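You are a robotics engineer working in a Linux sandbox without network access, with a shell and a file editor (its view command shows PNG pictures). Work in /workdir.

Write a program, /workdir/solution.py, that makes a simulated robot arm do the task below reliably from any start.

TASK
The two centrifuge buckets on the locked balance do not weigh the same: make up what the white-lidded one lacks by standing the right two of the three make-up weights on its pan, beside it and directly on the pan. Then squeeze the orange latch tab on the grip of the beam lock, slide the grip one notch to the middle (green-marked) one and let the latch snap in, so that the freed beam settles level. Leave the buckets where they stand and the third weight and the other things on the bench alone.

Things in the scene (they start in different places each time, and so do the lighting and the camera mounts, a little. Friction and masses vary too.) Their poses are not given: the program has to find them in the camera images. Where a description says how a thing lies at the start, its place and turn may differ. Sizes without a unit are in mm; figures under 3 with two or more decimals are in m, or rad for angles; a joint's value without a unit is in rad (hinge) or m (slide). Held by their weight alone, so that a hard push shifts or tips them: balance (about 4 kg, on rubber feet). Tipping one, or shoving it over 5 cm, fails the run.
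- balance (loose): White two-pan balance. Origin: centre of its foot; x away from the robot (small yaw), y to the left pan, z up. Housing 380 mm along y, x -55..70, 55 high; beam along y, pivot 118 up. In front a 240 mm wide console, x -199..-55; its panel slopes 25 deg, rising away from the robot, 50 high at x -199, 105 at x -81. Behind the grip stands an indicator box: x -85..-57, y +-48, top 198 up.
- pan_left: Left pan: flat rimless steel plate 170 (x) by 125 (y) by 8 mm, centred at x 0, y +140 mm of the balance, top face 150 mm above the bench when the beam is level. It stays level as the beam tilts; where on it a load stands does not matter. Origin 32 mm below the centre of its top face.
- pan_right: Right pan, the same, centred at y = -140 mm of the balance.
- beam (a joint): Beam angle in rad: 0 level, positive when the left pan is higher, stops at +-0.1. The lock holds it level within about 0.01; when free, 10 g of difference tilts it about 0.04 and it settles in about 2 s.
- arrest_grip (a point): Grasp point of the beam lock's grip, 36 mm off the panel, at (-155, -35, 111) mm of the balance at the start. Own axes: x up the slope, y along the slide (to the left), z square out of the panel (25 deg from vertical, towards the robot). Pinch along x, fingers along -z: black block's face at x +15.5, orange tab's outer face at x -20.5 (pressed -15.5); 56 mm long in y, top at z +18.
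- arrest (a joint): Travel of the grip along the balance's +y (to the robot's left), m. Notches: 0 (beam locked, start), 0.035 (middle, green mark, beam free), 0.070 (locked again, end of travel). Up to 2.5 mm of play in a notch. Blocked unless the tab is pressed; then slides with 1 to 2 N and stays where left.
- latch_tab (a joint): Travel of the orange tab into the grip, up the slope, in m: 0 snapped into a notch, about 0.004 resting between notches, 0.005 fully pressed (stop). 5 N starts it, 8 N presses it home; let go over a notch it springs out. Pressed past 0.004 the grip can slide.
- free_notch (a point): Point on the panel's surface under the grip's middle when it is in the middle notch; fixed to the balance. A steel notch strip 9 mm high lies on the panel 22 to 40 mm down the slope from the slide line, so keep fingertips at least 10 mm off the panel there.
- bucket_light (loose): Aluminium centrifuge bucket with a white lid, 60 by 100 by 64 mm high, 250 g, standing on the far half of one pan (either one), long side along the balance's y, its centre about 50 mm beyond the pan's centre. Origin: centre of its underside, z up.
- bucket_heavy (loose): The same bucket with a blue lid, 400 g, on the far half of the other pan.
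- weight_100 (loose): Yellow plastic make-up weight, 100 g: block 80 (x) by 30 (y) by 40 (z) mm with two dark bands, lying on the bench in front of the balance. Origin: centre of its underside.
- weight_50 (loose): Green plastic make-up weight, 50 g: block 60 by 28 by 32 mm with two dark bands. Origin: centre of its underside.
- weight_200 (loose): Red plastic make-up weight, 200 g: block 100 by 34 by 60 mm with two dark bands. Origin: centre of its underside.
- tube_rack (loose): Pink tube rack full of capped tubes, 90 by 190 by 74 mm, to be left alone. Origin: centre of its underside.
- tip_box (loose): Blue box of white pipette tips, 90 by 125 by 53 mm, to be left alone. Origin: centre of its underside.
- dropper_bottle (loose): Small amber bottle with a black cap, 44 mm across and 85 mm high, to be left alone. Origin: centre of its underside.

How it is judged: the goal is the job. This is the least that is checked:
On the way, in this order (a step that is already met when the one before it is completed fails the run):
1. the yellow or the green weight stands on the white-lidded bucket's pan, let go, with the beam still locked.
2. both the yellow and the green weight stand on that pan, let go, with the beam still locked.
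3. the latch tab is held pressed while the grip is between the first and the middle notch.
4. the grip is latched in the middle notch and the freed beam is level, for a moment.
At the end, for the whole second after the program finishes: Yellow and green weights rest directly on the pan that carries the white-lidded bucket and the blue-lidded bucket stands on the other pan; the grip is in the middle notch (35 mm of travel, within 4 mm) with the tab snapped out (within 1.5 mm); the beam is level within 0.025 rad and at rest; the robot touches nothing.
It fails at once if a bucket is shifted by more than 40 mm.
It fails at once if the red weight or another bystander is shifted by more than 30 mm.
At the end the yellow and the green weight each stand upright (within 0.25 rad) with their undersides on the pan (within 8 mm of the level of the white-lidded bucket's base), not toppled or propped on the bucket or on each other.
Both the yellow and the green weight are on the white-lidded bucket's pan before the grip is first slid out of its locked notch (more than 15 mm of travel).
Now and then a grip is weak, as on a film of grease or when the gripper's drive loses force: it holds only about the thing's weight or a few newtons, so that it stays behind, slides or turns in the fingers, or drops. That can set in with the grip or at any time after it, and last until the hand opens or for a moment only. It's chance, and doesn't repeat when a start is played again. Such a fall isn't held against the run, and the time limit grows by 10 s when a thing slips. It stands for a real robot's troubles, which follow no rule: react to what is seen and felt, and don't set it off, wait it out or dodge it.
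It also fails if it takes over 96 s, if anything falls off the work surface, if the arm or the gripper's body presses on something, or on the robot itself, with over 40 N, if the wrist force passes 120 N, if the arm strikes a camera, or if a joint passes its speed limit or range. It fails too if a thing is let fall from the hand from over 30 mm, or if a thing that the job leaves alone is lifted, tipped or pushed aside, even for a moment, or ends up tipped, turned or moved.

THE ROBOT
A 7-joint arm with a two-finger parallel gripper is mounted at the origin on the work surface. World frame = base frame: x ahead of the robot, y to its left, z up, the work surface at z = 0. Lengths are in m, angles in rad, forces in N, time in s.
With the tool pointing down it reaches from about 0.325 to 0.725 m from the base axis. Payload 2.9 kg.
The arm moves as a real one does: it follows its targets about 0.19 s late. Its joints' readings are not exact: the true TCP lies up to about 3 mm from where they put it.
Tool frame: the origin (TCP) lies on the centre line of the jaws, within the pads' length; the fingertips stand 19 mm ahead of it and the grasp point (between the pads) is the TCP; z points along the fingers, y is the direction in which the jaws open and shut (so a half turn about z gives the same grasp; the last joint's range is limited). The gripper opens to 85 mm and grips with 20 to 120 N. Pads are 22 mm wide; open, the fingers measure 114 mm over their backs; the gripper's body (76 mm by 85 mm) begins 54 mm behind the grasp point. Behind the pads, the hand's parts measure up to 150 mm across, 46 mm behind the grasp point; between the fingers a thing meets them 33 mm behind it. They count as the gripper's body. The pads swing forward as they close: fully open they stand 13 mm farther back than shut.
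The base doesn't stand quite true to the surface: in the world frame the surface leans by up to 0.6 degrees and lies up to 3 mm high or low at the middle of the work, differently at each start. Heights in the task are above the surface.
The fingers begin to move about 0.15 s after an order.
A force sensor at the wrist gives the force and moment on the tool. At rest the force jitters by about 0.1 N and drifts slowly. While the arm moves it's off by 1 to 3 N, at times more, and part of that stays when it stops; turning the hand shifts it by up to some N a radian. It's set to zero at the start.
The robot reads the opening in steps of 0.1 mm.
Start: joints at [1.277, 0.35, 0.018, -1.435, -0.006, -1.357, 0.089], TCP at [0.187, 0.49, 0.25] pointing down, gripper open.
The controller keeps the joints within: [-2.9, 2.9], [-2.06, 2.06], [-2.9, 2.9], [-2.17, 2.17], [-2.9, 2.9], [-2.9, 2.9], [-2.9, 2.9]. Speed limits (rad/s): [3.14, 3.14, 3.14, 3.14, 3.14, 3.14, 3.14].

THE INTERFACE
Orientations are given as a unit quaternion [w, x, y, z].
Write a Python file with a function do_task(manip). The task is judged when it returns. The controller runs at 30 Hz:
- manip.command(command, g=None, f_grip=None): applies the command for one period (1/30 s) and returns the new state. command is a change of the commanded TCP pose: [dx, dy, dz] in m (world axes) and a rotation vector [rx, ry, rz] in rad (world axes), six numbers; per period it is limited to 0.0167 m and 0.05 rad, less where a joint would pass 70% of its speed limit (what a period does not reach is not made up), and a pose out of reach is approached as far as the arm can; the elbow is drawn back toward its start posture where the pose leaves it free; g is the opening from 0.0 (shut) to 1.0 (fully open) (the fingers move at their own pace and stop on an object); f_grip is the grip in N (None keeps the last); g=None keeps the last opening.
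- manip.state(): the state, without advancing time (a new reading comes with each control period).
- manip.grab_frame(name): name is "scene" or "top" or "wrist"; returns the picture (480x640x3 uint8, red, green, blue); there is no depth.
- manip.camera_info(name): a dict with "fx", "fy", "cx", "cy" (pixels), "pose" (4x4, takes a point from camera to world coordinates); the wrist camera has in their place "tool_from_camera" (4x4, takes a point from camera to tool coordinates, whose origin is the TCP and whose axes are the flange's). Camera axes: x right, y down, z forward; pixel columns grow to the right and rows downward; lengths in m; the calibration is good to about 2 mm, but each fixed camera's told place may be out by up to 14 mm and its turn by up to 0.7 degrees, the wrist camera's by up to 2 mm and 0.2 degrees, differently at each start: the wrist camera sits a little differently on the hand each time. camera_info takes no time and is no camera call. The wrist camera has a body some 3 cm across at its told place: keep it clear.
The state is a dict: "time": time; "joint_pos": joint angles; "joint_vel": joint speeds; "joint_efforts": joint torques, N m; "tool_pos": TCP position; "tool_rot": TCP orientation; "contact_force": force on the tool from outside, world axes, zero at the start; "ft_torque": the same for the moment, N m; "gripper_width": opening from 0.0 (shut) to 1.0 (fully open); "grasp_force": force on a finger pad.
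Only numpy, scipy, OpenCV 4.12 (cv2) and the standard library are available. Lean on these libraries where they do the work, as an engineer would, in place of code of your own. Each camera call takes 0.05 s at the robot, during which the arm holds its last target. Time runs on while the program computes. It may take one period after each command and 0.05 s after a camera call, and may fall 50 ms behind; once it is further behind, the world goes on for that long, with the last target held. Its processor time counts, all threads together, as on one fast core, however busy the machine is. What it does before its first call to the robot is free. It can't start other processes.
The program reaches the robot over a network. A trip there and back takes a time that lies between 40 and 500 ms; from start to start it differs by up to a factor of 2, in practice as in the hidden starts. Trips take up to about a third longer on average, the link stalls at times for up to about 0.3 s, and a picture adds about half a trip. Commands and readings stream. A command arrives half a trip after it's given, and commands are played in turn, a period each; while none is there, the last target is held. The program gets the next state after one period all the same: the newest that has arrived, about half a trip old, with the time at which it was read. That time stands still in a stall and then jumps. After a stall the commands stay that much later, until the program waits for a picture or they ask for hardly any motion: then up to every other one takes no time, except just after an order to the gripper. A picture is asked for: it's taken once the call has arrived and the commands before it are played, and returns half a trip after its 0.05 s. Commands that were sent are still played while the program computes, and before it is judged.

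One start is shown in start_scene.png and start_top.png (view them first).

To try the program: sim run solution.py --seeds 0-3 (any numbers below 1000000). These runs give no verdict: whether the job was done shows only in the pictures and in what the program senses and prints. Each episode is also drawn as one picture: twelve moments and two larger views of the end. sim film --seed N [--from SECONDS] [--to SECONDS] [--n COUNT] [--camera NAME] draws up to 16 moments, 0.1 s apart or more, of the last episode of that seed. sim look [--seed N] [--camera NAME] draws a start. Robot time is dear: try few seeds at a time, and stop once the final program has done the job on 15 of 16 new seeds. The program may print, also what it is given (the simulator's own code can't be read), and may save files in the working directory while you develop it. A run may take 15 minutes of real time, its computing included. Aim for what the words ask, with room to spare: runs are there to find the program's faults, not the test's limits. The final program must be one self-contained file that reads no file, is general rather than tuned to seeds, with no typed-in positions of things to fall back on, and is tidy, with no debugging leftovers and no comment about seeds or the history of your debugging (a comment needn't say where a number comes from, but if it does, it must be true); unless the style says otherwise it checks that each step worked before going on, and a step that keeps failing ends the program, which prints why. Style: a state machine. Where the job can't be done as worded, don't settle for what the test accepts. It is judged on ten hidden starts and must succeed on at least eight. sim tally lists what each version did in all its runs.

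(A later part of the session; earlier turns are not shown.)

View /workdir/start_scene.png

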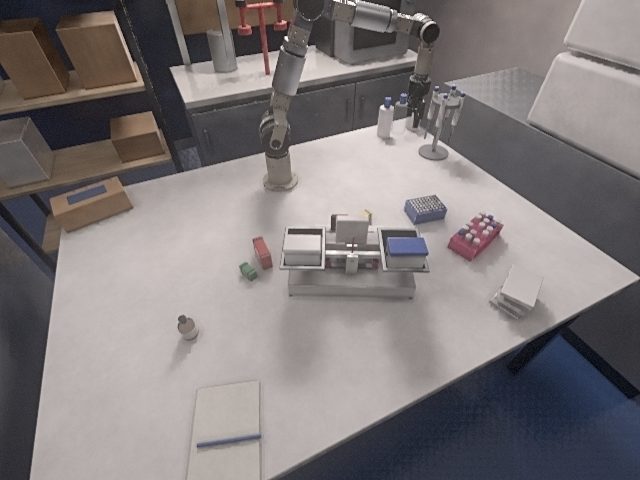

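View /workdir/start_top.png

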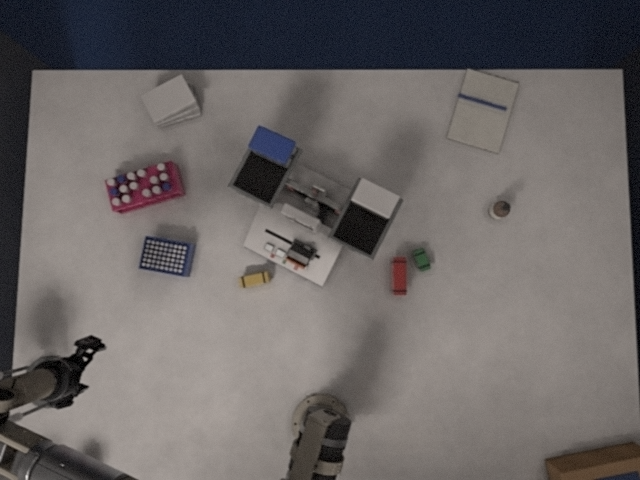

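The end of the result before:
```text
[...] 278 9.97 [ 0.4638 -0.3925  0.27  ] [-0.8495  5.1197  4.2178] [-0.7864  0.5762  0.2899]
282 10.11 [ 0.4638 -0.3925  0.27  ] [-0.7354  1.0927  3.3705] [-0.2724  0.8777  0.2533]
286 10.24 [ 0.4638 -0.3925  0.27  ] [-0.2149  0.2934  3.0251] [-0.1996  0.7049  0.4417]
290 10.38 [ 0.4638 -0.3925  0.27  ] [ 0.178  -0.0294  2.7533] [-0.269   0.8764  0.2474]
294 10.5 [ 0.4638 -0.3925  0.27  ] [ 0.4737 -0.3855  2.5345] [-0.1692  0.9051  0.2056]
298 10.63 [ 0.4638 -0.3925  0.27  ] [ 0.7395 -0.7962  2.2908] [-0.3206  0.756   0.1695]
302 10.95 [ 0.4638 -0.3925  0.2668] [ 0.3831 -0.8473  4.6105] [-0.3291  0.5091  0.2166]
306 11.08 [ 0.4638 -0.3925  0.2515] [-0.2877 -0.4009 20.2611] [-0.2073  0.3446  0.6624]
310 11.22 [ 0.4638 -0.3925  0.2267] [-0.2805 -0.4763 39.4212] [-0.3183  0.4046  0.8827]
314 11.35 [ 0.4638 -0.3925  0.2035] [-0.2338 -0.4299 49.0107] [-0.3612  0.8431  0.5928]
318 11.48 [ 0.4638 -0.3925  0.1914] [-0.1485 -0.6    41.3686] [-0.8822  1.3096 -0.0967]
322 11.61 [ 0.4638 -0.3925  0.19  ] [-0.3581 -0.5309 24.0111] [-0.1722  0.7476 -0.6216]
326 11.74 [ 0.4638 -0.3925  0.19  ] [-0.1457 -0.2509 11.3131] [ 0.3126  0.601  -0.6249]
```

```bash
cd /workdir; cat > ortho.py <<'E'
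import pickle,numpy as np,cv2
from scipy.spatial.transform import Rotation as Rot
def cam(d):
    im,s,ci=d;q=s['tool_rot'];T=np.eye(4);T[:3,:3]=Rot.from_quat(q[[1,2,3,0]]).as_matrix();T[:3,3]=s['tool_pos']
    return im,np.array([[ci['fx'],0,ci['cx']],[0,ci['fy'],ci['cy']],[0,0,1]]),T@ci['tool_from_camera']
def ortho(d,o,a,b,W,H,res):
    im,K,T=cam(d);Ti=np.linalg.inv(T)
    Hm=K@np.c_[Ti[:3,:3]@a*res,Ti[:3,:3]@b*res,Ti[:3,:3]@(o-a*res*W/2-b*res*H/2)+Ti[:3,3]]
    out=cv2.warpPerspective(im[...,::-1],Hm,(W,H),flags=cv2.INTER_CUBIC|cv2.WARP_INVERSE_MAP);return out
if __name__=='__main__':
  rows=[]
  for f in ['d/e147.pkl','d/e584.pkl']:
    D=pickle.load(open(f,'rb'));o,yaw=D['bal'];Rb=Rot.from_euler('z',yaw);X,Y,Z=Rb.as_matrix().T
    t=np.radians(25);u=X*np.cos(t)+Z*np.sin(t);n=-X*np.sin(t)+Z*np.cos(t)
    G=o+Rb.apply([-.155,0,.111])
    r=[ortho(D['over'],o+Z*.15-X*.02,-Y,-X,1800,600,0.00025)]
    r.append(np.hstack([ortho(D[k],G-n*h,-Y,-u,900,500,0.0002) for k,h in [('g1lo',.036),('g1lo',-.018)]]))
    rows+=r
  cv2.imwrite('m.png',np.vstack(rows))
E
python3 ortho.py
```

View /workdir/m.png

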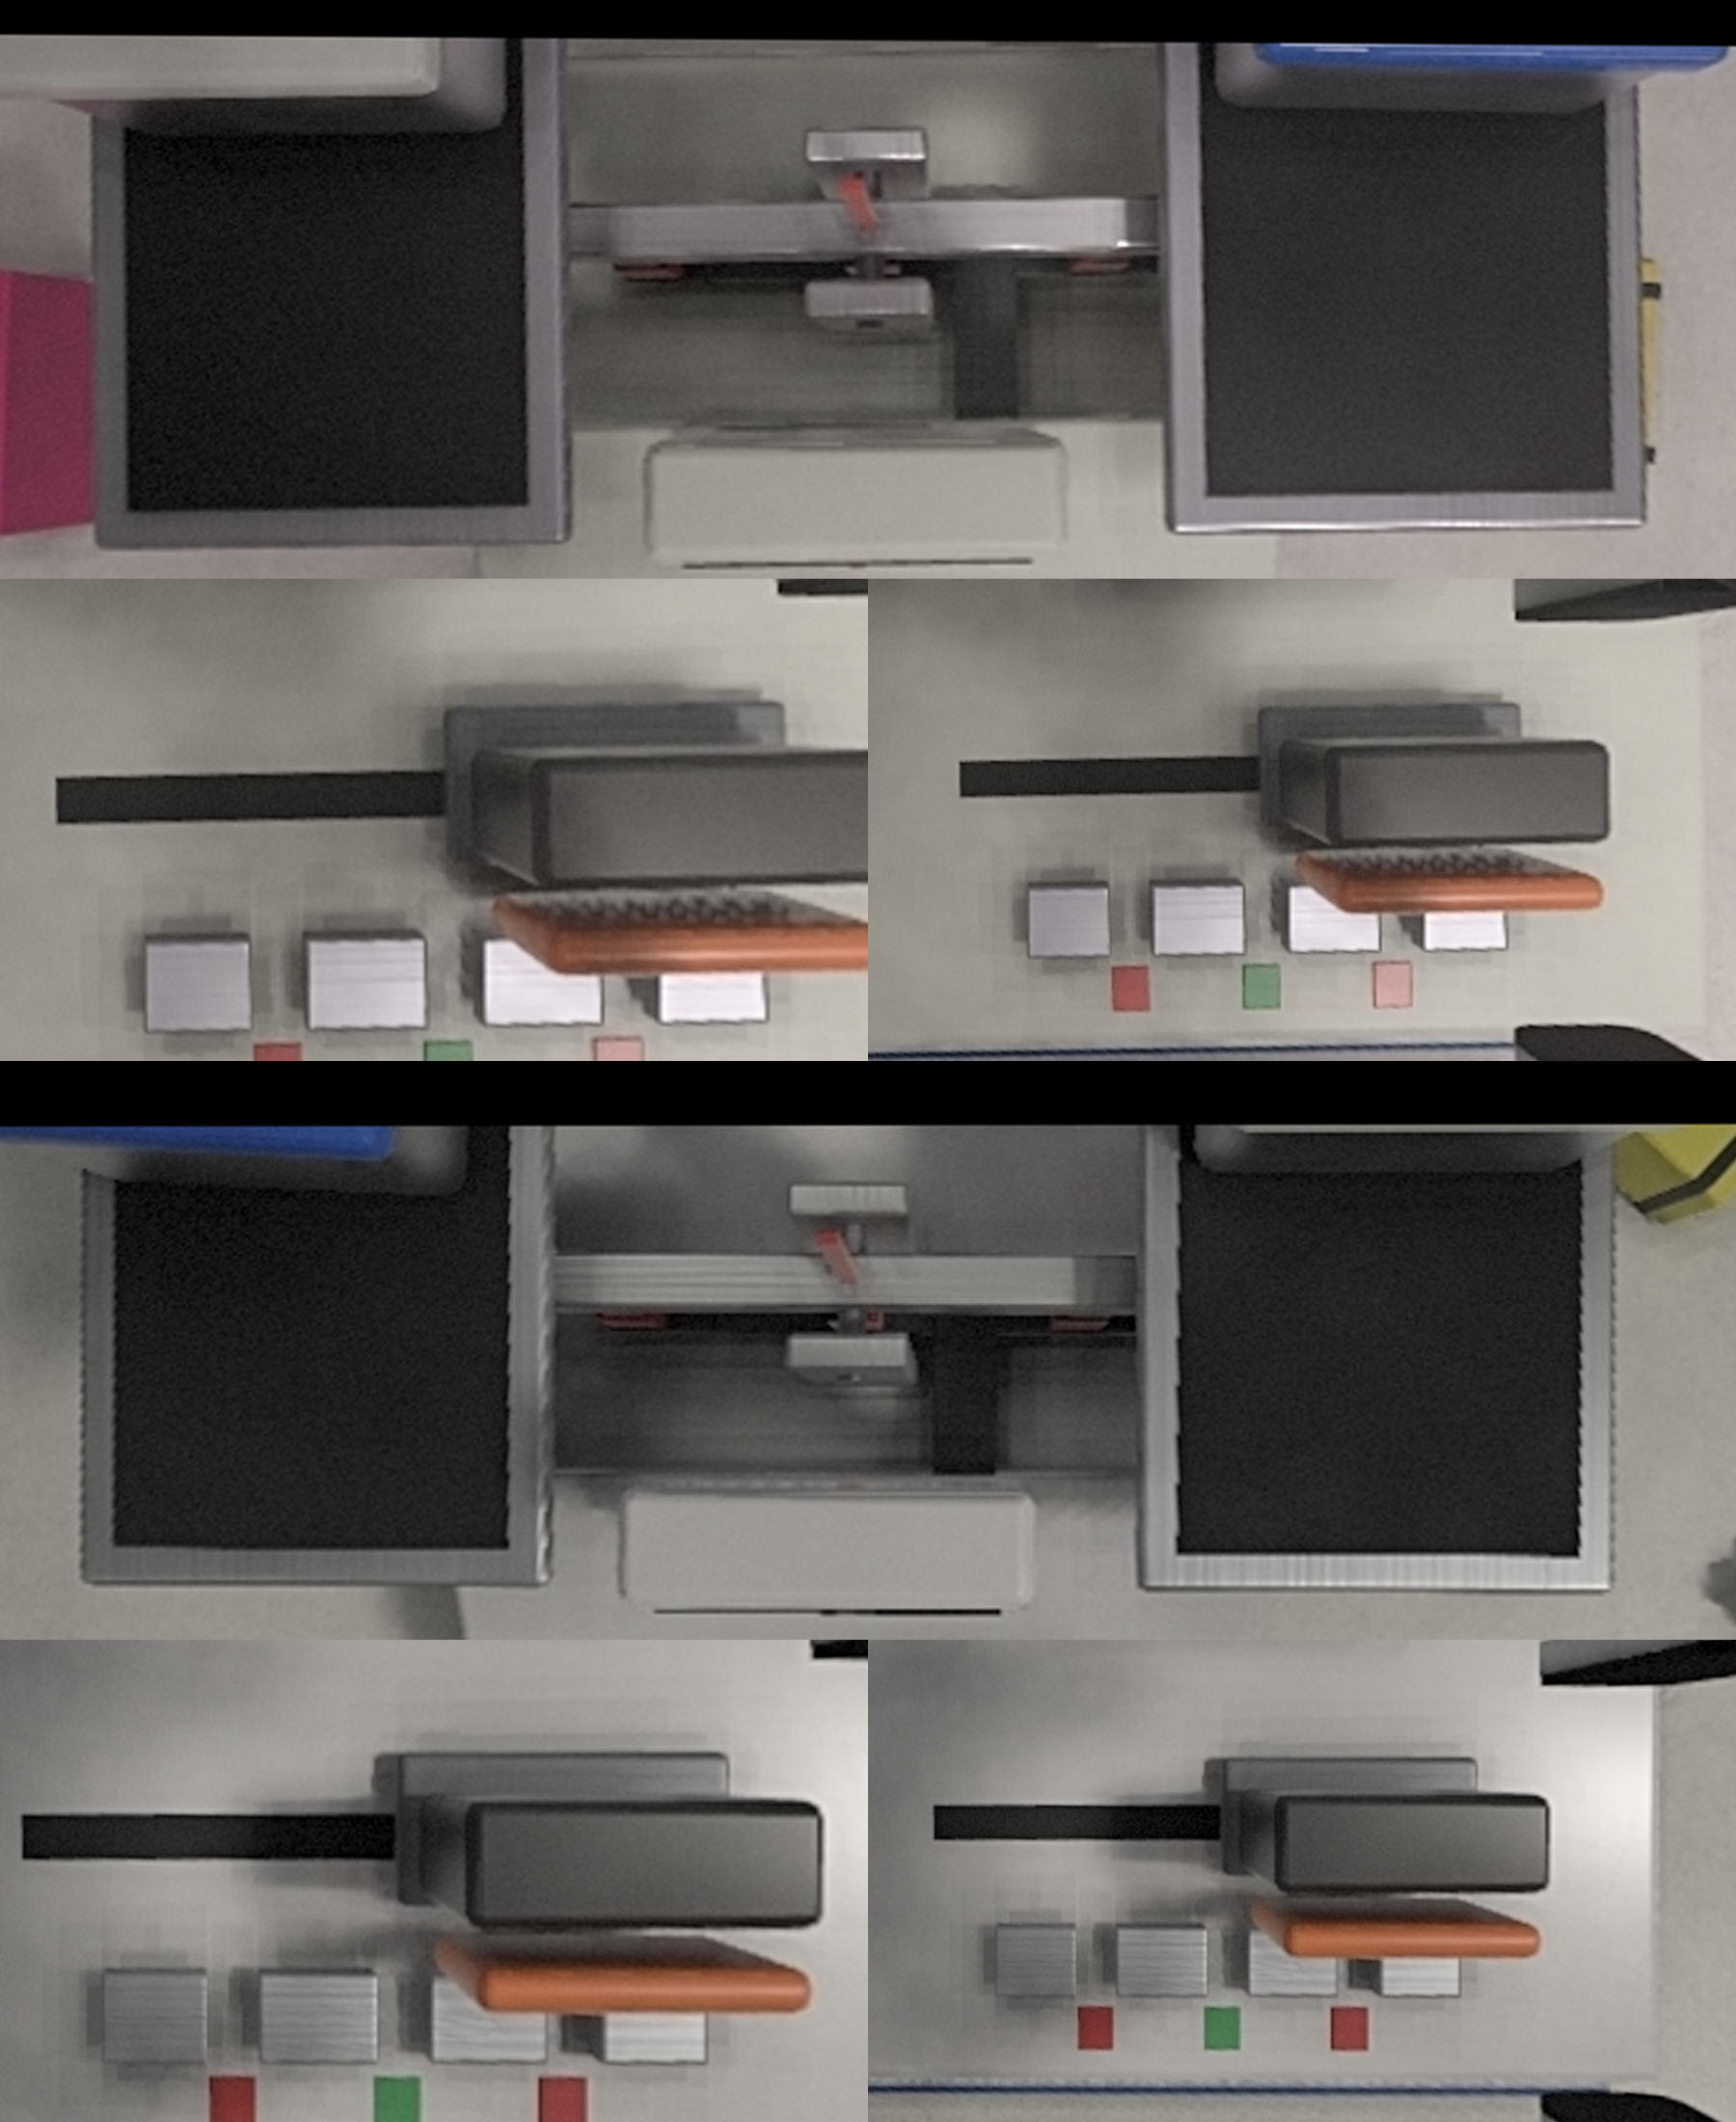

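```bash
cd /workdir; cat > a_head.py <<'E'
"""Make up a two-pan balance with the yellow and green weights, then free its beam.

The top camera gives the layout; the wrist camera measures each thing before the
hand touches it and checks the result afterwards. `Job` is the state machine.
Lengths are in m, angles in rad, forces in N.
"""
import itertools
from collections import Counter, namedtuple

import cv2
import numpy as np
from scipy.ndimage import map_coordinates
from scipy.optimize import least_squares
from scipy.signal.windows import hann
from scipy.spatial.transform import Rotation

cv2.setNumThreads(1)

# ---------------------------------------------------------------- the things

SIZE = {"yellow": (0.080, 0.030, 0.040), "green": (0.060, 0.028, 0.032),
        "red": (0.100, 0.034, 0.060), "blue": (0.125, 0.090, 0.053),
        "pink": (0.190, 0.090, 0.074)}
HUE = {"yellow": (25, 9), "green": (66, 20), "red": (1, 6), "blue": (112, 12),
       "pink": (168, 7), "orange": (9, 6)}          # OpenCV hue: middle, half range
EDGE_RADIUS = 0.003                                 # rounding of a weight's edges

# Balance frame: x away from the robot, y to the left pan, z up.
PAN_Y, PAN_Z, PAN_HALF = 0.140, 0.150, np.array([0.085, 0.0625])
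MAT_FRONT, MAT_HALF_Y = -0.076, 0.052               # dark mat on each pan
BUCKET_X, LID_Z, PIVOT_Z = 0.050, 0.214, 0.118
SLOPE = np.radians(25)
GRIP_AT_NOTCH = (-0.155, 0.0, 0.111)                # grasp point in the middle notch

# Lock frame: origin at that grasp point, x up the slope, y along the slide, z out of the panel.
PANEL_Z = -0.036
NOTCH_PITCH = 0.035
SLOT_END, SLOT_HALF = 0.080, 0.005
MARK_X, MARK_HALF = -0.058, (0.006, 0.005)
TAB_SIZE, TAB_MIDDLE = (0.007, 0.052, 0.036), (-0.017, 0.0, 0.0)
PINCH_PRESSED = 0.031


class StepFailed(Exception):
    """A step did not work; the message says why."""


# ---------------------------------------------------------------- geometry

def frame(position, rotation):
    matrix = np.eye(4)
    matrix[:3, :3], matrix[:3, 3] = rotation.as_matrix(), position
    return matrix


def flat_frame(x, y, z, yaw):
    c, s = np.cos(yaw), np.sin(yaw)
    return np.array([[c, -s, 0, x], [s, c, 0, y], [0, 0, 1, z], [0, 0, 0, 1]])


def apply(matrix, points):
    return np.asarray(points) @ matrix[:3, :3].T + matrix[:3, 3]


def yaw_of(matrix):
    return np.arctan2(matrix[1, 0], matrix[0, 0])


def wrap(angle, period=2 * np.pi):
    return (angle + period / 2) % period - period / 2


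def corners(size):
    return np.array(list(itertools.product((-0.5, 0.5), repeat=3))) * size


LOCK_IN_BALANCE = frame(GRIP_AT_NOTCH, Rotation.from_euler("y", -SLOPE))

E
cat > b_vision.py <<'E'
# ---------------------------------------------------------------- vision

class View:
    """A picture together with the place it was taken from."""

    def __init__(self, image, info, pose):
        self.focal = np.array([info["fx"], info["fy"]])
        self.centre = np.array([info["cx"], info["cy"]])
        self.pose = np.array(pose)
        rgb = cv2.GaussianBlur(image.astype(np.float32), (0, 0), 0.8)
        self.grey = cv2.cvtColor(rgb, cv2.COLOR_RGB2GRAY)
        sample = rgb[::8, ::8].reshape(-1, 3)
        bright = sample[sample.min(axis=1) > 50]
        tint = np.median(bright / bright.mean(axis=1, keepdims=True), axis=0)
        self.hsv = cv2.cvtColor(cv2.convertScaleAbs(rgb / tint), cv2.COLOR_RGB2HSV)

    def project(self, points):
        local = (np.asarray(points) - self.pose[:3, 3]) @ self.pose[:3, :3]
        return local[..., :2] / local[..., 2:] * self.focal + self.centre

    def on_plane(self, pixels, height, plane=np.eye(4), axis=2):
        """Where pixels meet a plane across `axis` of the frame `plane`, in that frame."""
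        pose = np.linalg.inv(plane) @ self.pose
        rays = (np.asarray(pixels) - self.centre) / self.focal @ pose[:3, :2].T + pose[:3, 2]
        return pose[:3, 3] + rays * ((height - pose[axis, 3]) / rays[..., axis, None])

    def pixels_per_metre(self, point):
        return self.focal[0] / ((point - self.pose[:3, 3]) @ self.pose[:3, 2])

    def mask(self, colour):
        middle, spread = HUE[colour]
        hue, saturation, value = cv2.split(self.hsv)
        hues = (np.abs(wrap(np.arange(256) - middle, 180)) <= spread).astype(np.uint8)
        return cv2.LUT(hue, hues) & (saturation > 60) & (value > 35)

    def blobs(self, colour, bridge):
        """Pixel lists of a colour's patches, joined over gaps of `bridge` pixels; largest first."""
        mask = cv2.morphologyEx(self.mask(colour), cv2.MORPH_OPEN, np.ones((2, 2), np.uint8))
        return patches(mask, bridge)


def patches(mask, bridge=1, least=12):
    joined = cv2.dilate(mask, np.ones((bridge, bridge), np.uint8))
    _, labels = cv2.connectedComponents(joined)
    rows, columns = np.nonzero(mask)
    owner, pixels = labels[rows, columns], np.c_[columns, rows]
    found = [pixels[owner == label] for label in np.flatnonzero(np.bincount(owner) >= least)]
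    return sorted(found, key=len, reverse=True)


def area_on_plane(view, pixels, height):
    middle = view.on_plane(pixels.mean(axis=0), height)
    return middle, len(pixels) / view.pixels_per_metre(middle) ** 2


def find_balance(view):
    """Rough balance frame from the two dark mats, and the side (+1 left) of the white lid."""
    dark = (view.grey < 0.5 * np.median(view.grey)).astype(np.uint8)
    dark[view.mask("blue") > 0] = 0
    dark = cv2.morphologyEx(dark, cv2.MORPH_OPEN, np.ones((15, 15), np.uint8))
    mats = [middle for middle, area in (area_on_plane(view, p, PAN_Z) for p in patches(dark))
            if 0.005 < area < 0.018]
    lids = [middle for middle, area in (area_on_plane(view, p, LID_Z) for p in view.blobs("blue", 1))
            if 0.003 < area < 0.009]
    for right, left in itertools.permutations(mats, 2):
        span = left - right
        if span[1] <= 0 or abs(np.linalg.norm(span) - 2 * PAN_Y) > 0.03:
            continue
        between = flat_frame(*(left + right)[:2] / 2, 0, np.arctan2(-span[0], span[1]))
        balance = between @ flat_frame(-(MAT_FRONT + BUCKET_X - 0.030) / 2, 0, 0, 0)
        for lid in lids:
            x, y, _ = apply(np.linalg.inv(balance), lid)
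            if np.hypot(x - BUCKET_X, abs(y) - PAN_Y) < 0.035:
                return balance, -np.sign(y)
    raise StepFailed("the balance's pans and the blue lid are not in the top picture")


def edge_points(start, end, outward, count):
    """Rows of (point, direction from the dark side to the light side) along an edge."""
    return np.c_[np.linspace(start, end, count), np.tile(outward, (count, 1))]


def mat_edges():
    edges = []
    for y in (-PAN_Y, PAN_Y):
        edges.append(edge_points((MAT_FRONT, y - 0.045, PAN_Z), (MAT_FRONT, y + 0.045, PAN_Z), (-1, 0, 0), 14))
        for side in (-1, 1):
            rim = y + side * MAT_HALF_Y
            edges.append(edge_points((MAT_FRONT + 0.006, rim, PAN_Z), (0.0, rim, PAN_Z), (0, side, 0), 12))
    return np.vstack(edges)


def panel_edges():
    """The slot's free end and the three notch marks, in the lock frame."""
    edges = [edge_points((-0.003, SLOT_END, PANEL_Z), (0.003, SLOT_END, PANEL_Z), (0, 1, 0), 5)]
    half_x, half_y = MARK_HALF
    for side in (-1, 1):
        x = side * SLOT_HALF
        edges.append(edge_points((x, 0.042, PANEL_Z), (x, SLOT_END - 0.003, PANEL_Z), (side, 0, 0), 10))
        for y in (-NOTCH_PITCH, 0.0, NOTCH_PITCH):
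            x, rim = MARK_X + side * half_x, y + side * half_y
            edges.append(edge_points((x, y - 0.003, PANEL_Z), (x, y + 0.003, PANEL_Z), (side, 0, 0), 3))
            edges.append(edge_points((MARK_X - 0.003, rim, PANEL_Z), (MARK_X + 0.003, rim, PANEL_Z), (0, side, 0), 3))
    return np.vstack(edges)


def fit_edges(view, guess, edges, reach, what):
    """Shift and turn the frame `guess` until its dark-to-light `edges` lie on the picture's."""
    shade = np.log(np.minimum(view.grey, 130) + 10) - 1.5 * view.hsv[..., 1].astype(np.float32) / 255 * (view.grey > 50)

    def sample(pixels):
        return map_coordinates(shade, [pixels[..., 1], pixels[..., 0]], order=1, mode="nearest")

    def moved(change):
        return guess @ flat_frame(*change)

    def lay_out(pose):
        pixels = view.project(apply(pose, edges[:, :3]))
        along = view.project(apply(pose, edges[:, :3] + 1e-3 * np.cross(edges[:, 3:], (0, 0, 1)))) - pixels
        normals = along[:, ::-1] * (1, -1)
        return pixels, normals / np.linalg.norm(normals, axis=1, keepdims=True)

    def contrast(change):
        pixels = view.project(apply(moved(change), edges[:, :3]))
        return np.minimum(sample(pixels + 2.5 * normals) - sample(pixels - 2.5 * normals), 1.0).sum()

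    _, normals = lay_out(guess)
    grid = np.arange(-reach, reach + 1e-6, 0.002)
    change = np.array(max(((x, y, 0.0, 0.0) for x in grid for y in grid), key=contrast))
    for window in (7, 4, 3):
        pixels, normals = lay_out(moved(change))
        offsets = np.arange(-window, window + 0.1, 0.25)
        line = pixels[:, None] + offsets[:, None] * normals[:, None]
        grey = map_coordinates(view.grey, [line[..., 1], line[..., 0]], order=1, mode="nearest")
        rise = sample(line + normals[:, None]) - sample(line - normals[:, None])
        clear = rise.max(axis=1) > 0.1
        target = line[np.arange(len(line)), rise.argmax(axis=1)]

        def misses(change):
            return ((view.project(apply(moved(change), edges[:, :3])) - target) * normals).sum(axis=1)[clear]

        change = least_squares(lambda c: np.r_[misses(c), c[2] / 0.01, c[3] / 0.03], change,
                               loss="soft_l1", f_scale=0.5, x_scale=0.001).x
    matched = np.sum(np.abs(misses(change)) < 1.2) / len(edges)
    if matched < 0.55:
        raise StepFailed(f"only {matched:.0%} of the outline of {what} was matched")
    fit_edges.last = (matched, change, np.where(clear, ((view.project(apply(moved(change), edges[:, :3])) - target) * normals).sum(axis=1), np.nan))
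    return moved(change)


OUTWARD = np.array([(np.cos(a), np.sin(a)) for a in np.arange(32) * np.pi / 16])


def outline_misses(view, reach, pose, size):
    """Pixels by which a rounded box outreaches a silhouette in each direction of OUTWARD."""
    pixels = view.project(apply(pose, corners(np.subtract(size, 2 * EDGE_RADIUS))))
    return (pixels @ OUTWARD.T).max(axis=0) + EDGE_RADIUS * view.pixels_per_metre(pose[:3, 3]) - reach


def silhouette_reach(pixels):
    return (cv2.convexHull(pixels.astype(np.int32))[:, 0] @ OUTWARD.T).max(axis=0)


Block = namedtuple("Block", "pose size miss")       # pose of its middle; miss in m


def fit_block(view, pixels, size, floor):
    """The box of `size`, lying flat at height `floor`, that best explains a silhouette."""
    height = floor + size[2] / 2
    spots = view.on_plane(pixels[::max(1, len(pixels) // 300)], height)[:, :2]
    long_axis = np.linalg.eigh(np.cov(spots.T))[1][:, 1]
    reach = silhouette_reach(pixels)

    def misses(p):
        return np.r_[outline_misses(view, reach, flat_frame(p[0], p[1], height, p[2]), size) + p[3], 2 * p[3]]

    fit = least_squares(misses, [*spots.mean(axis=0), np.arctan2(long_axis[1], long_axis[0]), 0.0],
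                        loss="soft_l1", x_scale=[0.001, 0.001, 0.03, 1], ftol=1e-4)
    pose = flat_frame(fit.x[0], fit.x[1], height, fit.x[2])
    return Block(pose, np.array(size), np.sqrt(np.mean(fit.fun ** 2)) / view.pixels_per_metre(pose[:3, 3]))

E
cat > t1.py <<'E'
import pickle,glob,time
exec(open('a_head.py').read()+open('b_vision.py').read())
np.set_printoptions(precision=4,suppress=True,linewidth=170)
def mk(d):
    im,s,ci=d
    return View(im,ci,ci['pose'] if 'pose' in ci else frame(s['tool_pos'],Rotation.from_quat(s['tool_rot'],scalar_first=True))@ci['tool_from_camera'])
if __name__=='__main__':
  for f in ['d/e147.pkl','d/e584.pkl']:
    D=pickle.load(open(f,'rb'));t=time.time();v=mk(D['top']);B,side=find_balance(v);print(B[:3,3],yaw_of(B),side,time.time()-t)
    t=time.time();B2=fit_edges(mk(D['over']),B,mat_edges(),0.03,'m');print(B2[:3,3],yaw_of(B2),time.time()-t);print(np.round(fit_edges.last[2],1))
    for k in ['g1hi','g1lo','g-1hi']:
        L=fit_edges(mk(D[k]),B2@LOCK_IN_BALANCE,panel_edges(),0.008,'p');print(k,*fit_edges.last[:2]);print(np.round(fit_edges.last[2],1))
    for c in ['yellow','green']:
        for k in ['top',c[0]+'hi',c[0]+'lo']:
            v=mk(D[k]);p=v.blobs(c,5 if k=='top' else 15)[0]
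            for sz in (SIZE[c],np.array(SIZE[c])[[0,2,1]]):
                t=time.time();b=fit_block(v,p,sz,B2[2,3]);print(c,k,b.pose[:3,3],round(yaw_of(b.pose)%np.pi,3),round(b.miss*1000,2),round(time.time()-t,3))
  ci=D['top'][2]
  for i in range(46):
    v=View(cv2.imread(f'tops/{i}.png')[...,::-1].copy(),ci,ci['pose'])
    try: B,side=find_balance(v)
    except StepFailed as e: print(i,e);continue
    o=[]
    for c in SIZE:
        bl=[(p,*area_on_plane(v,p,0.03)) for p in v.blobs(c,5)]
        bl=[b for b in bl if 0.1<b[1][0]<0.8 and abs(b[1][1])<.7]
        o.append((c[0],[int(b[2]*1e6) for b in bl[:3]]))
    print(i,B[:2,3],round(yaw_of(B),2),round(np.hypot(*B[:2,3]),3),side,o)
E
python3 t1.py
```

```text
[0.5975 0.112  0.    ] -0.15208039696600656 1.0 0.11275696754455566
[0.5975 0.112  0.    ] -0.15208039696600653 0.16391563415527344
[ nan  nan  nan  nan  nan  nan  nan  nan  nan  nan  nan  3.   3.   3.  -1.  -0.8 -0.8 -0.5 -0.3 -0.   0.   0.2  0.5  0.2  0.2  0.5 -0.2 -0.7 -0.2 -0.7 -1.  -1.5 -1.2
 -1.5 -2.  -1.7 -2.  -2.5  0.5 -0.5 -0.5 -0.5 -0.5 -0.5 -0.5 -1.2 -1.5 -1.2 -1.2 -1.5 -1.5 -2.2  0.7 -0.   0.2  0.7  0.7  1.   1.2  1.5  1.   1.2  1.2  1.5  0.3  0.5
  0.   0.3  0.  -0.5 -0.2 -0.5 -0.2 -0.5 -1.  -1.2]
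g1hi 0.9344262295081968 [ 0.0061 -0.0016 -0.0026  0.0288]
[ 0.1  0.1 -0.7  0.3  0.3  0.2  0.5 -0.3  0.2  0.5  0.5  0.3  0.5  0.5  0.  -1.6 -1.1 -0.8 -1.5 -1.5 -1.8  0.4  0.2  0.4 -0.  -0.3 -0.3  0.2 -0.3  0.2  0.2  0.7  0.7
  0.5  0.5  1.   0.8  0.5  0.5  0.2  0.7  0.5  0.2 -0.4 -0.7 -0.2 -0.2 -0.2 -0.2  0.1 -0.4  0.1  0.3  0.3  0.3  0.  -0.2 -0.7 -0.2 -0.7 -0.7]
g1lo 0.9016393442622951 [ 0.0063 -0.0019 -0.0015  0.0282]
[-0.  -0.  -0.  -0.   0.2  0.5  0.   0.3  0.5  0.   0.5  0.8  0.3  0.5  0.  -1.1 -1.6  nan -2.  -2.   nan -0.3  0.2 -0.1 -0.3 -0.3  nan -0.   0.5  0.2  1.   0.8  0.8
  1.   0.7  0.5  0.2  0.7  0.7  0.5  1.   0.7  0.5  0.1 -0.4 -0.9  0.3  0.3  0.3  0.1 -0.4  0.1 -0.2 -0.2  0.  -0.5 -0.7 -0.5 -0.3 -0.  -0. ]
g-1hi 0.9180327868852459 [ 0.0086 -0.0005 -0.0029  0.0274]
[-0.3 -0.3 -0.  -0.  -0.   0.4  0.4  0.7  0.2  0.2  0.4  0.4  0.7  0.9  0.2  0.   0.   0.   0.   0.  -0.2  0.5  0.5  0.5  0.2  0.3  1.   0.7 -0.  -0.3  0.2  0.2 -0.
  0.3  1.1  0.8  0.6  0.3  0.3  0.8  0.6  0.6  0.3  0.2  0.2  0.2  0.2  0.2  0.5  0.2  0.2  0.2  0.3  0.3  0.3 -0.5  nan  nan  nan  nan  nan]
yellow top [ 0.5121 -0.1274  0.02  ] 3.014 2.79 0.007
yellow top [ 0.5126 -0.1276  0.015 ] 3.012 3.9 0.007
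yellow yhi [ 0.5181 -0.1263  0.02  ] 2.971 0.65 0.008
yellow yhi [ 0.5167 -0.1257  0.015 ] 2.961 1.92 0.007
yellow ylo [ 0.5182 -0.1256  0.02  ] 2.975 0.77 0.007
yellow ylo [ 0.5164 -0.1248  0.015 ] 2.967 1.86 0.006
green top [0.4186 0.3136 0.016 ] 0.121 3.11 0.008
green top [0.4187 0.3142 0.014 ] 0.122 3.55 0.008
green ghi [0.422  0.3097 0.016 ] 0.172 1.02 0.007
green ghi [0.4214 0.3096 0.014 ] 0.179 1.24 0.008
green glo [0.4212 0.3098 0.016 ] 0.162 1.14 0.009
green glo [0.4204 0.3096 0.014 ] 0.171 1.17 0.007
[ 0.5604 -0.1262  0.    ] -0.5799608355906499 -1.0 0.02646613121032715
[ 0.5676 -0.1236 -0.0039] -0.5885339238385207 0.12108063697814941
[-0.5 -0.2 -0.2  0.5  0.5  0.3  0.3  0.3  0.3  0.3  0.  -0.7 -0.7 -0.7 -0.  -0.5 -0.5 -0.5 -0.3 -0.8 -0.8 -0.5 -0.3 -0.8 -0.5 -0.3  0.3 -0.2 -0.5 -0.2 -0.5 -1.  -0.5
 -1.  -0.5 -1.  -0.5 -1.2  0.   0.   0.   0.   0.   0.  -0.2 -0.2 -0.2 -0.2 -0.2  0.5  0.5  0.5  1.   0.3  0.5  0.   1.   0.3  0.5  0.8  0.8  1.   0.3  0.5  0.7  0.2
  0.7  0.2  0.7  0.2  0.7  0.2  0.7  0.5  0.7  0.7]
g1hi 0.8852459016393442 [ 0.0083 -0.0001 -0.0046  0.0063]
[ 0.   0.   0.   0.   0.   0.5  0.8  0.8  1.   0.3  0.3  0.5  0.5  0.8  0.8  0.   0.3  0.5 -0.2 -0.2 -0.2  0.5  0.8  0.3  1.   0.3  0.3  0.5  0.8  1.   1.3  1.3  1.3
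  0.7  0.7  0.7  0.7  0.7  0.7  1.5  1.2  1.2  1.2 -0.   0.5  0.5  0.5  0.5  0.5  0.7  0.7  0.5  0.7  0.7  0.7 -0.   0.2 -0.  -0.3 -0.3 -0. ]
g1lo 0.9508196721311475 [ 0.0072 -0.0001 -0.0031  0.0074]
[ 0.1  0.1  0.1  0.1 -0.7  0.2  0.2  0.5  0.5  0.7  0.5  0.2  0.4  0.4  0.7 -0.2  0.3  0.5 -0.8 -0.8 -0.8  1.   0.5  1.   0.9  0.9  1.   0.7  0.5  1.   1.2  0.9  0.9
  1.3  1.3  1.   1.   1.   0.8  0.8  0.8  0.6  1.3  0.7  0.5  0.2  0.8  0.8  0.8  0.5  1.   0.5  0.6  0.6  0.6 -0.5  0.  -0.2 -0.2 -0.2 -0.2]
g-1hi 0.8688524590163934 [ 0.0082  0.0054 -0.005   0.0078]
[-0.2 -0.2  0.6  0.6 -0.1  0.5  0.5  0.5  0.8  0.8  0.8  1.1  1.1  1.1  1.3  0.5  0.3  0.3 -0.2 -0.3 -0.5  1.1  0.9  0.9  0.7  0.7  0.7  nan  nan  nan  0.6  0.6  0.6
  0.8  0.8  0.7  0.5  0.5  1.2  1.   1.   0.7  0.7  0.2  0.2  0.5  0.3  0.3  0.3  0.2  0.4  0.4  0.1  0.1  0.1  0.1  0.1  1.1  nan  nan  nan]
yellow top [ 0.4618 -0.4004  0.0161] 0.227 2.95 0.007
yellow top [ 0.4621 -0.402   0.0111] 0.226 3.75 0.008
yellow yhi [ 0.4722 -0.3907  0.0161] 0.227 1.09 0.008
yellow yhi [ 0.4713 -0.3894  0.0111] 0.23 2.59 0.008
yellow ylo [ 0.4726 -0.3901  0.0161] 0.222 1.06 0.009
yellow ylo [ 0.4713 -0.3883  0.0111] 0.229 2.49 0.006
green top [ 0.2764 -0.3671  0.0121] 1.83 3.95 0.008
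green top [ 0.2765 -0.3675  0.0101] 1.735 4.15 0.008
green ghi [ 0.2887 -0.3557  0.0121] 1.803 1.0 0.008
green ghi [ 0.2886 -0.3551  0.0101] 1.809 1.15 0.008
green glo [ 0.2884 -0.3561  0.0121] 1.8 1.08 0.008
green glo [ 0.2882 -0.3553  0.0101] 1.811 1.03 0.008
0 [0.593  0.0113] -0.49 0.593 -1.0 [('y', [2489]), ('g', [1117]), ('r', [3996]), ('b', [8775, 2913, 171]), ('p', [13473])]
1 [0.5537 0.1391] 0.06 0.571 1.0 [('y', [2424]), ('g', [895]), ('r', [4246, 118]), ('b', [9193, 4102, 302]), ('p', [10444, 170, 108])]
2 [ 0.5949 -0.006 ] 0.05 0.595 1.0 [('y', [2544]), ('g', [1132]), ('r', [4832]), ('b', [8529, 3140]), ('p', [11052])]
3 [0.6348 0.0589] 0.34 0.637 1.0 [('y', [2665]), ('g', [1356]), ('r', [3938, 173]), ('b', [8982, 3305]), ('p', [12217, 370])]
4 [0.5887 0.1114] -0.16 0.599 1.0 [('y', [2256]), ('g', [1268]), ('r', [4072]), ('b', [9053, 3909, 179]), ('p', [11308])]
5 [ 0.6319 -0.0829] -0.33 0.637 -1.0 [('y', [2569]), ('g', [1186]), ('r', [4474, 420]), ('b', [9291, 3742, 162]), ('p', [11969])]
6 [ 0.5924 -0.0111] 0.17 0.592 -1.0 [('y', [2220]), ('g', [273]), ('r', [3641]), ('b', [8816, 2209, 294]), ('p', [12031])]
7 [ 0.5952 -0.0619] -0.09 0.598 1.0 [('y', [2522]), ('g', [1336]), ('r', [4958, 134]), ('b', [9181, 4122, 100]), ('p', [11442])]
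8 [0.6346 0.1097] 0.24 0.644 -1.0 [('y', [2444]), ('g', [1215]), ('r', [4207, 120]), ('b', [9579, 3893, 171]), ('p', [12224])]
9 [ 0.5778 -0.0794] 0.03 0.583 -1.0 [('y', [2561]), ('g', [1064]), ('r', [4402, 148]), ('b', [8893, 3478, 186]), ('p', [13696])]
10 [ 0.6229 -0.0196] -0.04 0.623 1.0 [('y', [1839]), ('g', [1173]), ('r', [3619, 232]), ('b', [9438, 2479, 148]), ('p', [10580, 179])]
11 [ 0.5603 -0.1259] -0.58 0.574 -1.0 [('y', [2331]), ('g', [1085]), ('r', [3951, 476]), ('b', [9254, 5161, 255]), ('p', [11839])]
12 [0.548 0.221] 0.46 0.591 1.0 [('y', [2357]), ('g', [986]), ('r', [5176, 96]), ('b', [9151, 5232, 93]), ('p', [14136])]
13 [0.543  0.1918] 0.47 0.576 1.0 [('y', [1916]), ('g', [496]), ('r', [4043, 96]), ('b', [8708, 1099, 158]), ('p', [11602])]
14 [0.5656 0.0979] 0.47 0.574 -1.0 [('y', [2793]), ('g', [1280]), ('r', [3952, 104]), ('b', [9068, 4500, 171]), ('p', [12553])]
15 [0.617  0.1498] -0.2 0.635 -1.0 [('y', [1703]), ('g', [633]), ('r', [3536, 450]), ('b', [8516, 3771, 139]), ('p', [9709])]
16 [0.5853 0.0117] -0.32 0.585 1.0 [('y', [2895]), ('g', [806]), ('r', [4247, 395]), ('b', [9144, 4896, 132]), ('p', [12640])]
17 [ 0.6084 -0.0746] -0.01 0.613 -1.0 [('y', [2169]), ('g', [840]), ('r', [4337, 508]), ('b', [8951, 1306]), ('p', [11492])]
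18 [ 0.6105 -0.0233] 0.08 0.611 -1.0 [('y', [2317]), ('g', [1302]), ('r', [4429]), ('b', [9804, 5435, 224]), ('p', [10368])]
19 [ 0.5559 -0.0631] -0.6 0.559 -1.0 [('y', [2514]), ('g', [828]), ('r', [3906, 163]), ('b', [8582, 2471, 401]), ('p', [10160, 208])]
20 [0.5958 0.0057] 0.27 0.596 -1.0 [('y', [1961]), ('g', [1304]), ('r', [2643, 157]), ('b', [9588, 5157, 180]), ('p', [11529])]
21 [0.6049 0.0011] 0.11 0.605 -1.0 [('y', [1931]), ('g', [970]), ('r', [3773, 149]), ('b', [7919, 1475, 182]), ('p', [11161, 308, 293])]
22 [0.5631 0.0259] 0.3 0.564 -1.0 [('y', [2828]), ('g', [1361]), ('r', [3906, 111]), ('b', [9404, 4989, 161]), ('p', [11600])]
23 [0.5938 0.1408] -0.13 0.61 1.0 [('y', [2023]), ('g', [978]), ('r', [4222, 606]), ('b', [8945, 5117, 164]), ('p', [12357, 116])]
24 [ 0.5594 -0.0779] -0.03 0.565 1.0 [('y', [2527]), ('g', [983]), ('r', [4318, 118]), ('b', [8825, 2727]), ('p', [8557, 130, 92])]
25 [ 0.6093 -0.0573] -0.13 0.612 1.0 [('y', [1987]), ('g', [609]), ('r', [3490, 276]), ('b', [8015, 2025, 139]), ('p', [10679, 116])]
26 [ 0.5767 -0.007 ] 0.31 0.577 -1.0 [('y', [2023]), ('g', [863]), ('r', [3695]), ('b', [8855, 2277, 540]), ('p', [11567])]
27 [0.6408 0.011 ] -0.19 0.641 1.0 [('y', [2488]), ('g', [948]), ('r', [4484, 661]), ('b', [8404, 3851, 93]), ('p', [12277])]
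28 [0.5681 0.1353] 0.31 0.584 1.0 [('y', [2439]), ('g', [1067]), ('r', [4935, 291]), ('b', [8856, 4502, 177]), ('p', [10870])]
29 [ 0.61   -0.0271] -0.32 0.611 1.0 [('y', [2910]), ('g', [567]), ('r', [4362, 142]), ('b', [9406, 3735]), ('p', [10723])]
30 [0.5584 0.1202] 0.58 0.571 -1.0 [('y', [2471]), ('g', []), ('r', [4811, 134]), ('b', [11355, 356, 147]), ('p', [10719])]
31 [0.6219 0.0858] -0.05 0.628 1.0 [('y', [2474]), ('g', [1141]), ('r', [4157, 533]), ('b', [8940, 5139, 177]), ('p', [13434, 277])]
32 [0.6359 0.1487] 0.14 0.653 -1.0 [('y', [2993]), ('g', []), ('r', [4985, 112]), ('b', [8794, 1702, 116]), ('p', [12012])]
33 [0.6287 0.1119] 0.14 0.639 1.0 [('y', [2551]), ('g', [1080]), ('r', [4749, 383]), ('b', [9621, 4463, 209]), ('p', [12765, 278])]
34 [0.5926 0.0425] -0.11 0.594 -1.0 [('y', [2271]), ('g', [207]), ('r', [3741, 246]), ('b', [8388, 3806, 188]), ('p', [11266])]
35 [ 0.6199 -0.0627] -0.1 0.623 -1.0 [('y', [2128]), ('g', [240]), ('r', [3199, 232]), ('b', [9300, 1253, 243]), ('p', [10871])]
36 [ 0.5586 -0.1092] -0.13 0.569 1.0 [('y', [2209]), ('g', [815]), ('r', [4119]), ('b', [8472, 3997, 117]), ('p', [12438, 109])]
37 [0.5594 0.1399] 0.48 0.577 1.0 [('y', [2319]), ('g', []), ('r', [5326, 164]), ('b', [9666, 3096, 193]), ('p', [9582])]
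38 [ 0.6234 -0.0247] -0.12 0.624 -1.0 [('y', [2184]), ('g', [796]), ('r', [3359]), ('b', [8783, 3757, 178]), ('p', [11326])]
39 [0.6181 0.1011] -0.1 0.626 -1.0 [('y', [2169]), ('g', [942]), ('r', [4585, 224]), ('b', [8620, 5088, 132]), ('p', [12235, 124, 124])]
40 [0.534  0.1672] 0.34 0.56 -1.0 [('y', [2559]), ('g', [170]), ('r', [3886, 661]), ('b', [8523, 1634, 198]), ('p', [13038])]
41 the balance's pans and the blue lid are not in the top picture
42 [ 0.5897 -0.102 ] 0.03 0.598 1.0 [('y', [2286]), ('g', [910]), ('r', [4287, 797]), ('b', [8469, 4514, 194]), ('p', [12228, 101])]
43 [ 0.6052 -0.0581] 0.14 0.608 1.0 [('y', [2716]), ('g', [908]), ('r', [4464, 104]), ('b', [9447, 4306, 187]), ('p', [11694, 304, 133])]
44 [ 0.5946 -0.0514] 0.26 0.597 1.0 [('y', [2523]), ('g', [1195]), ('r', [3970, 171]), ('b', [8637, 3058]), ('p', [11762, 433])]
45 [ 0.6007 -0.0258] 0.23 0.601 -1.0 [('y', [2569]), ('g', [1356]), ('r', [4217, 194]), ('b', [9563, 3623, 226]), ('p', [13162])]
```

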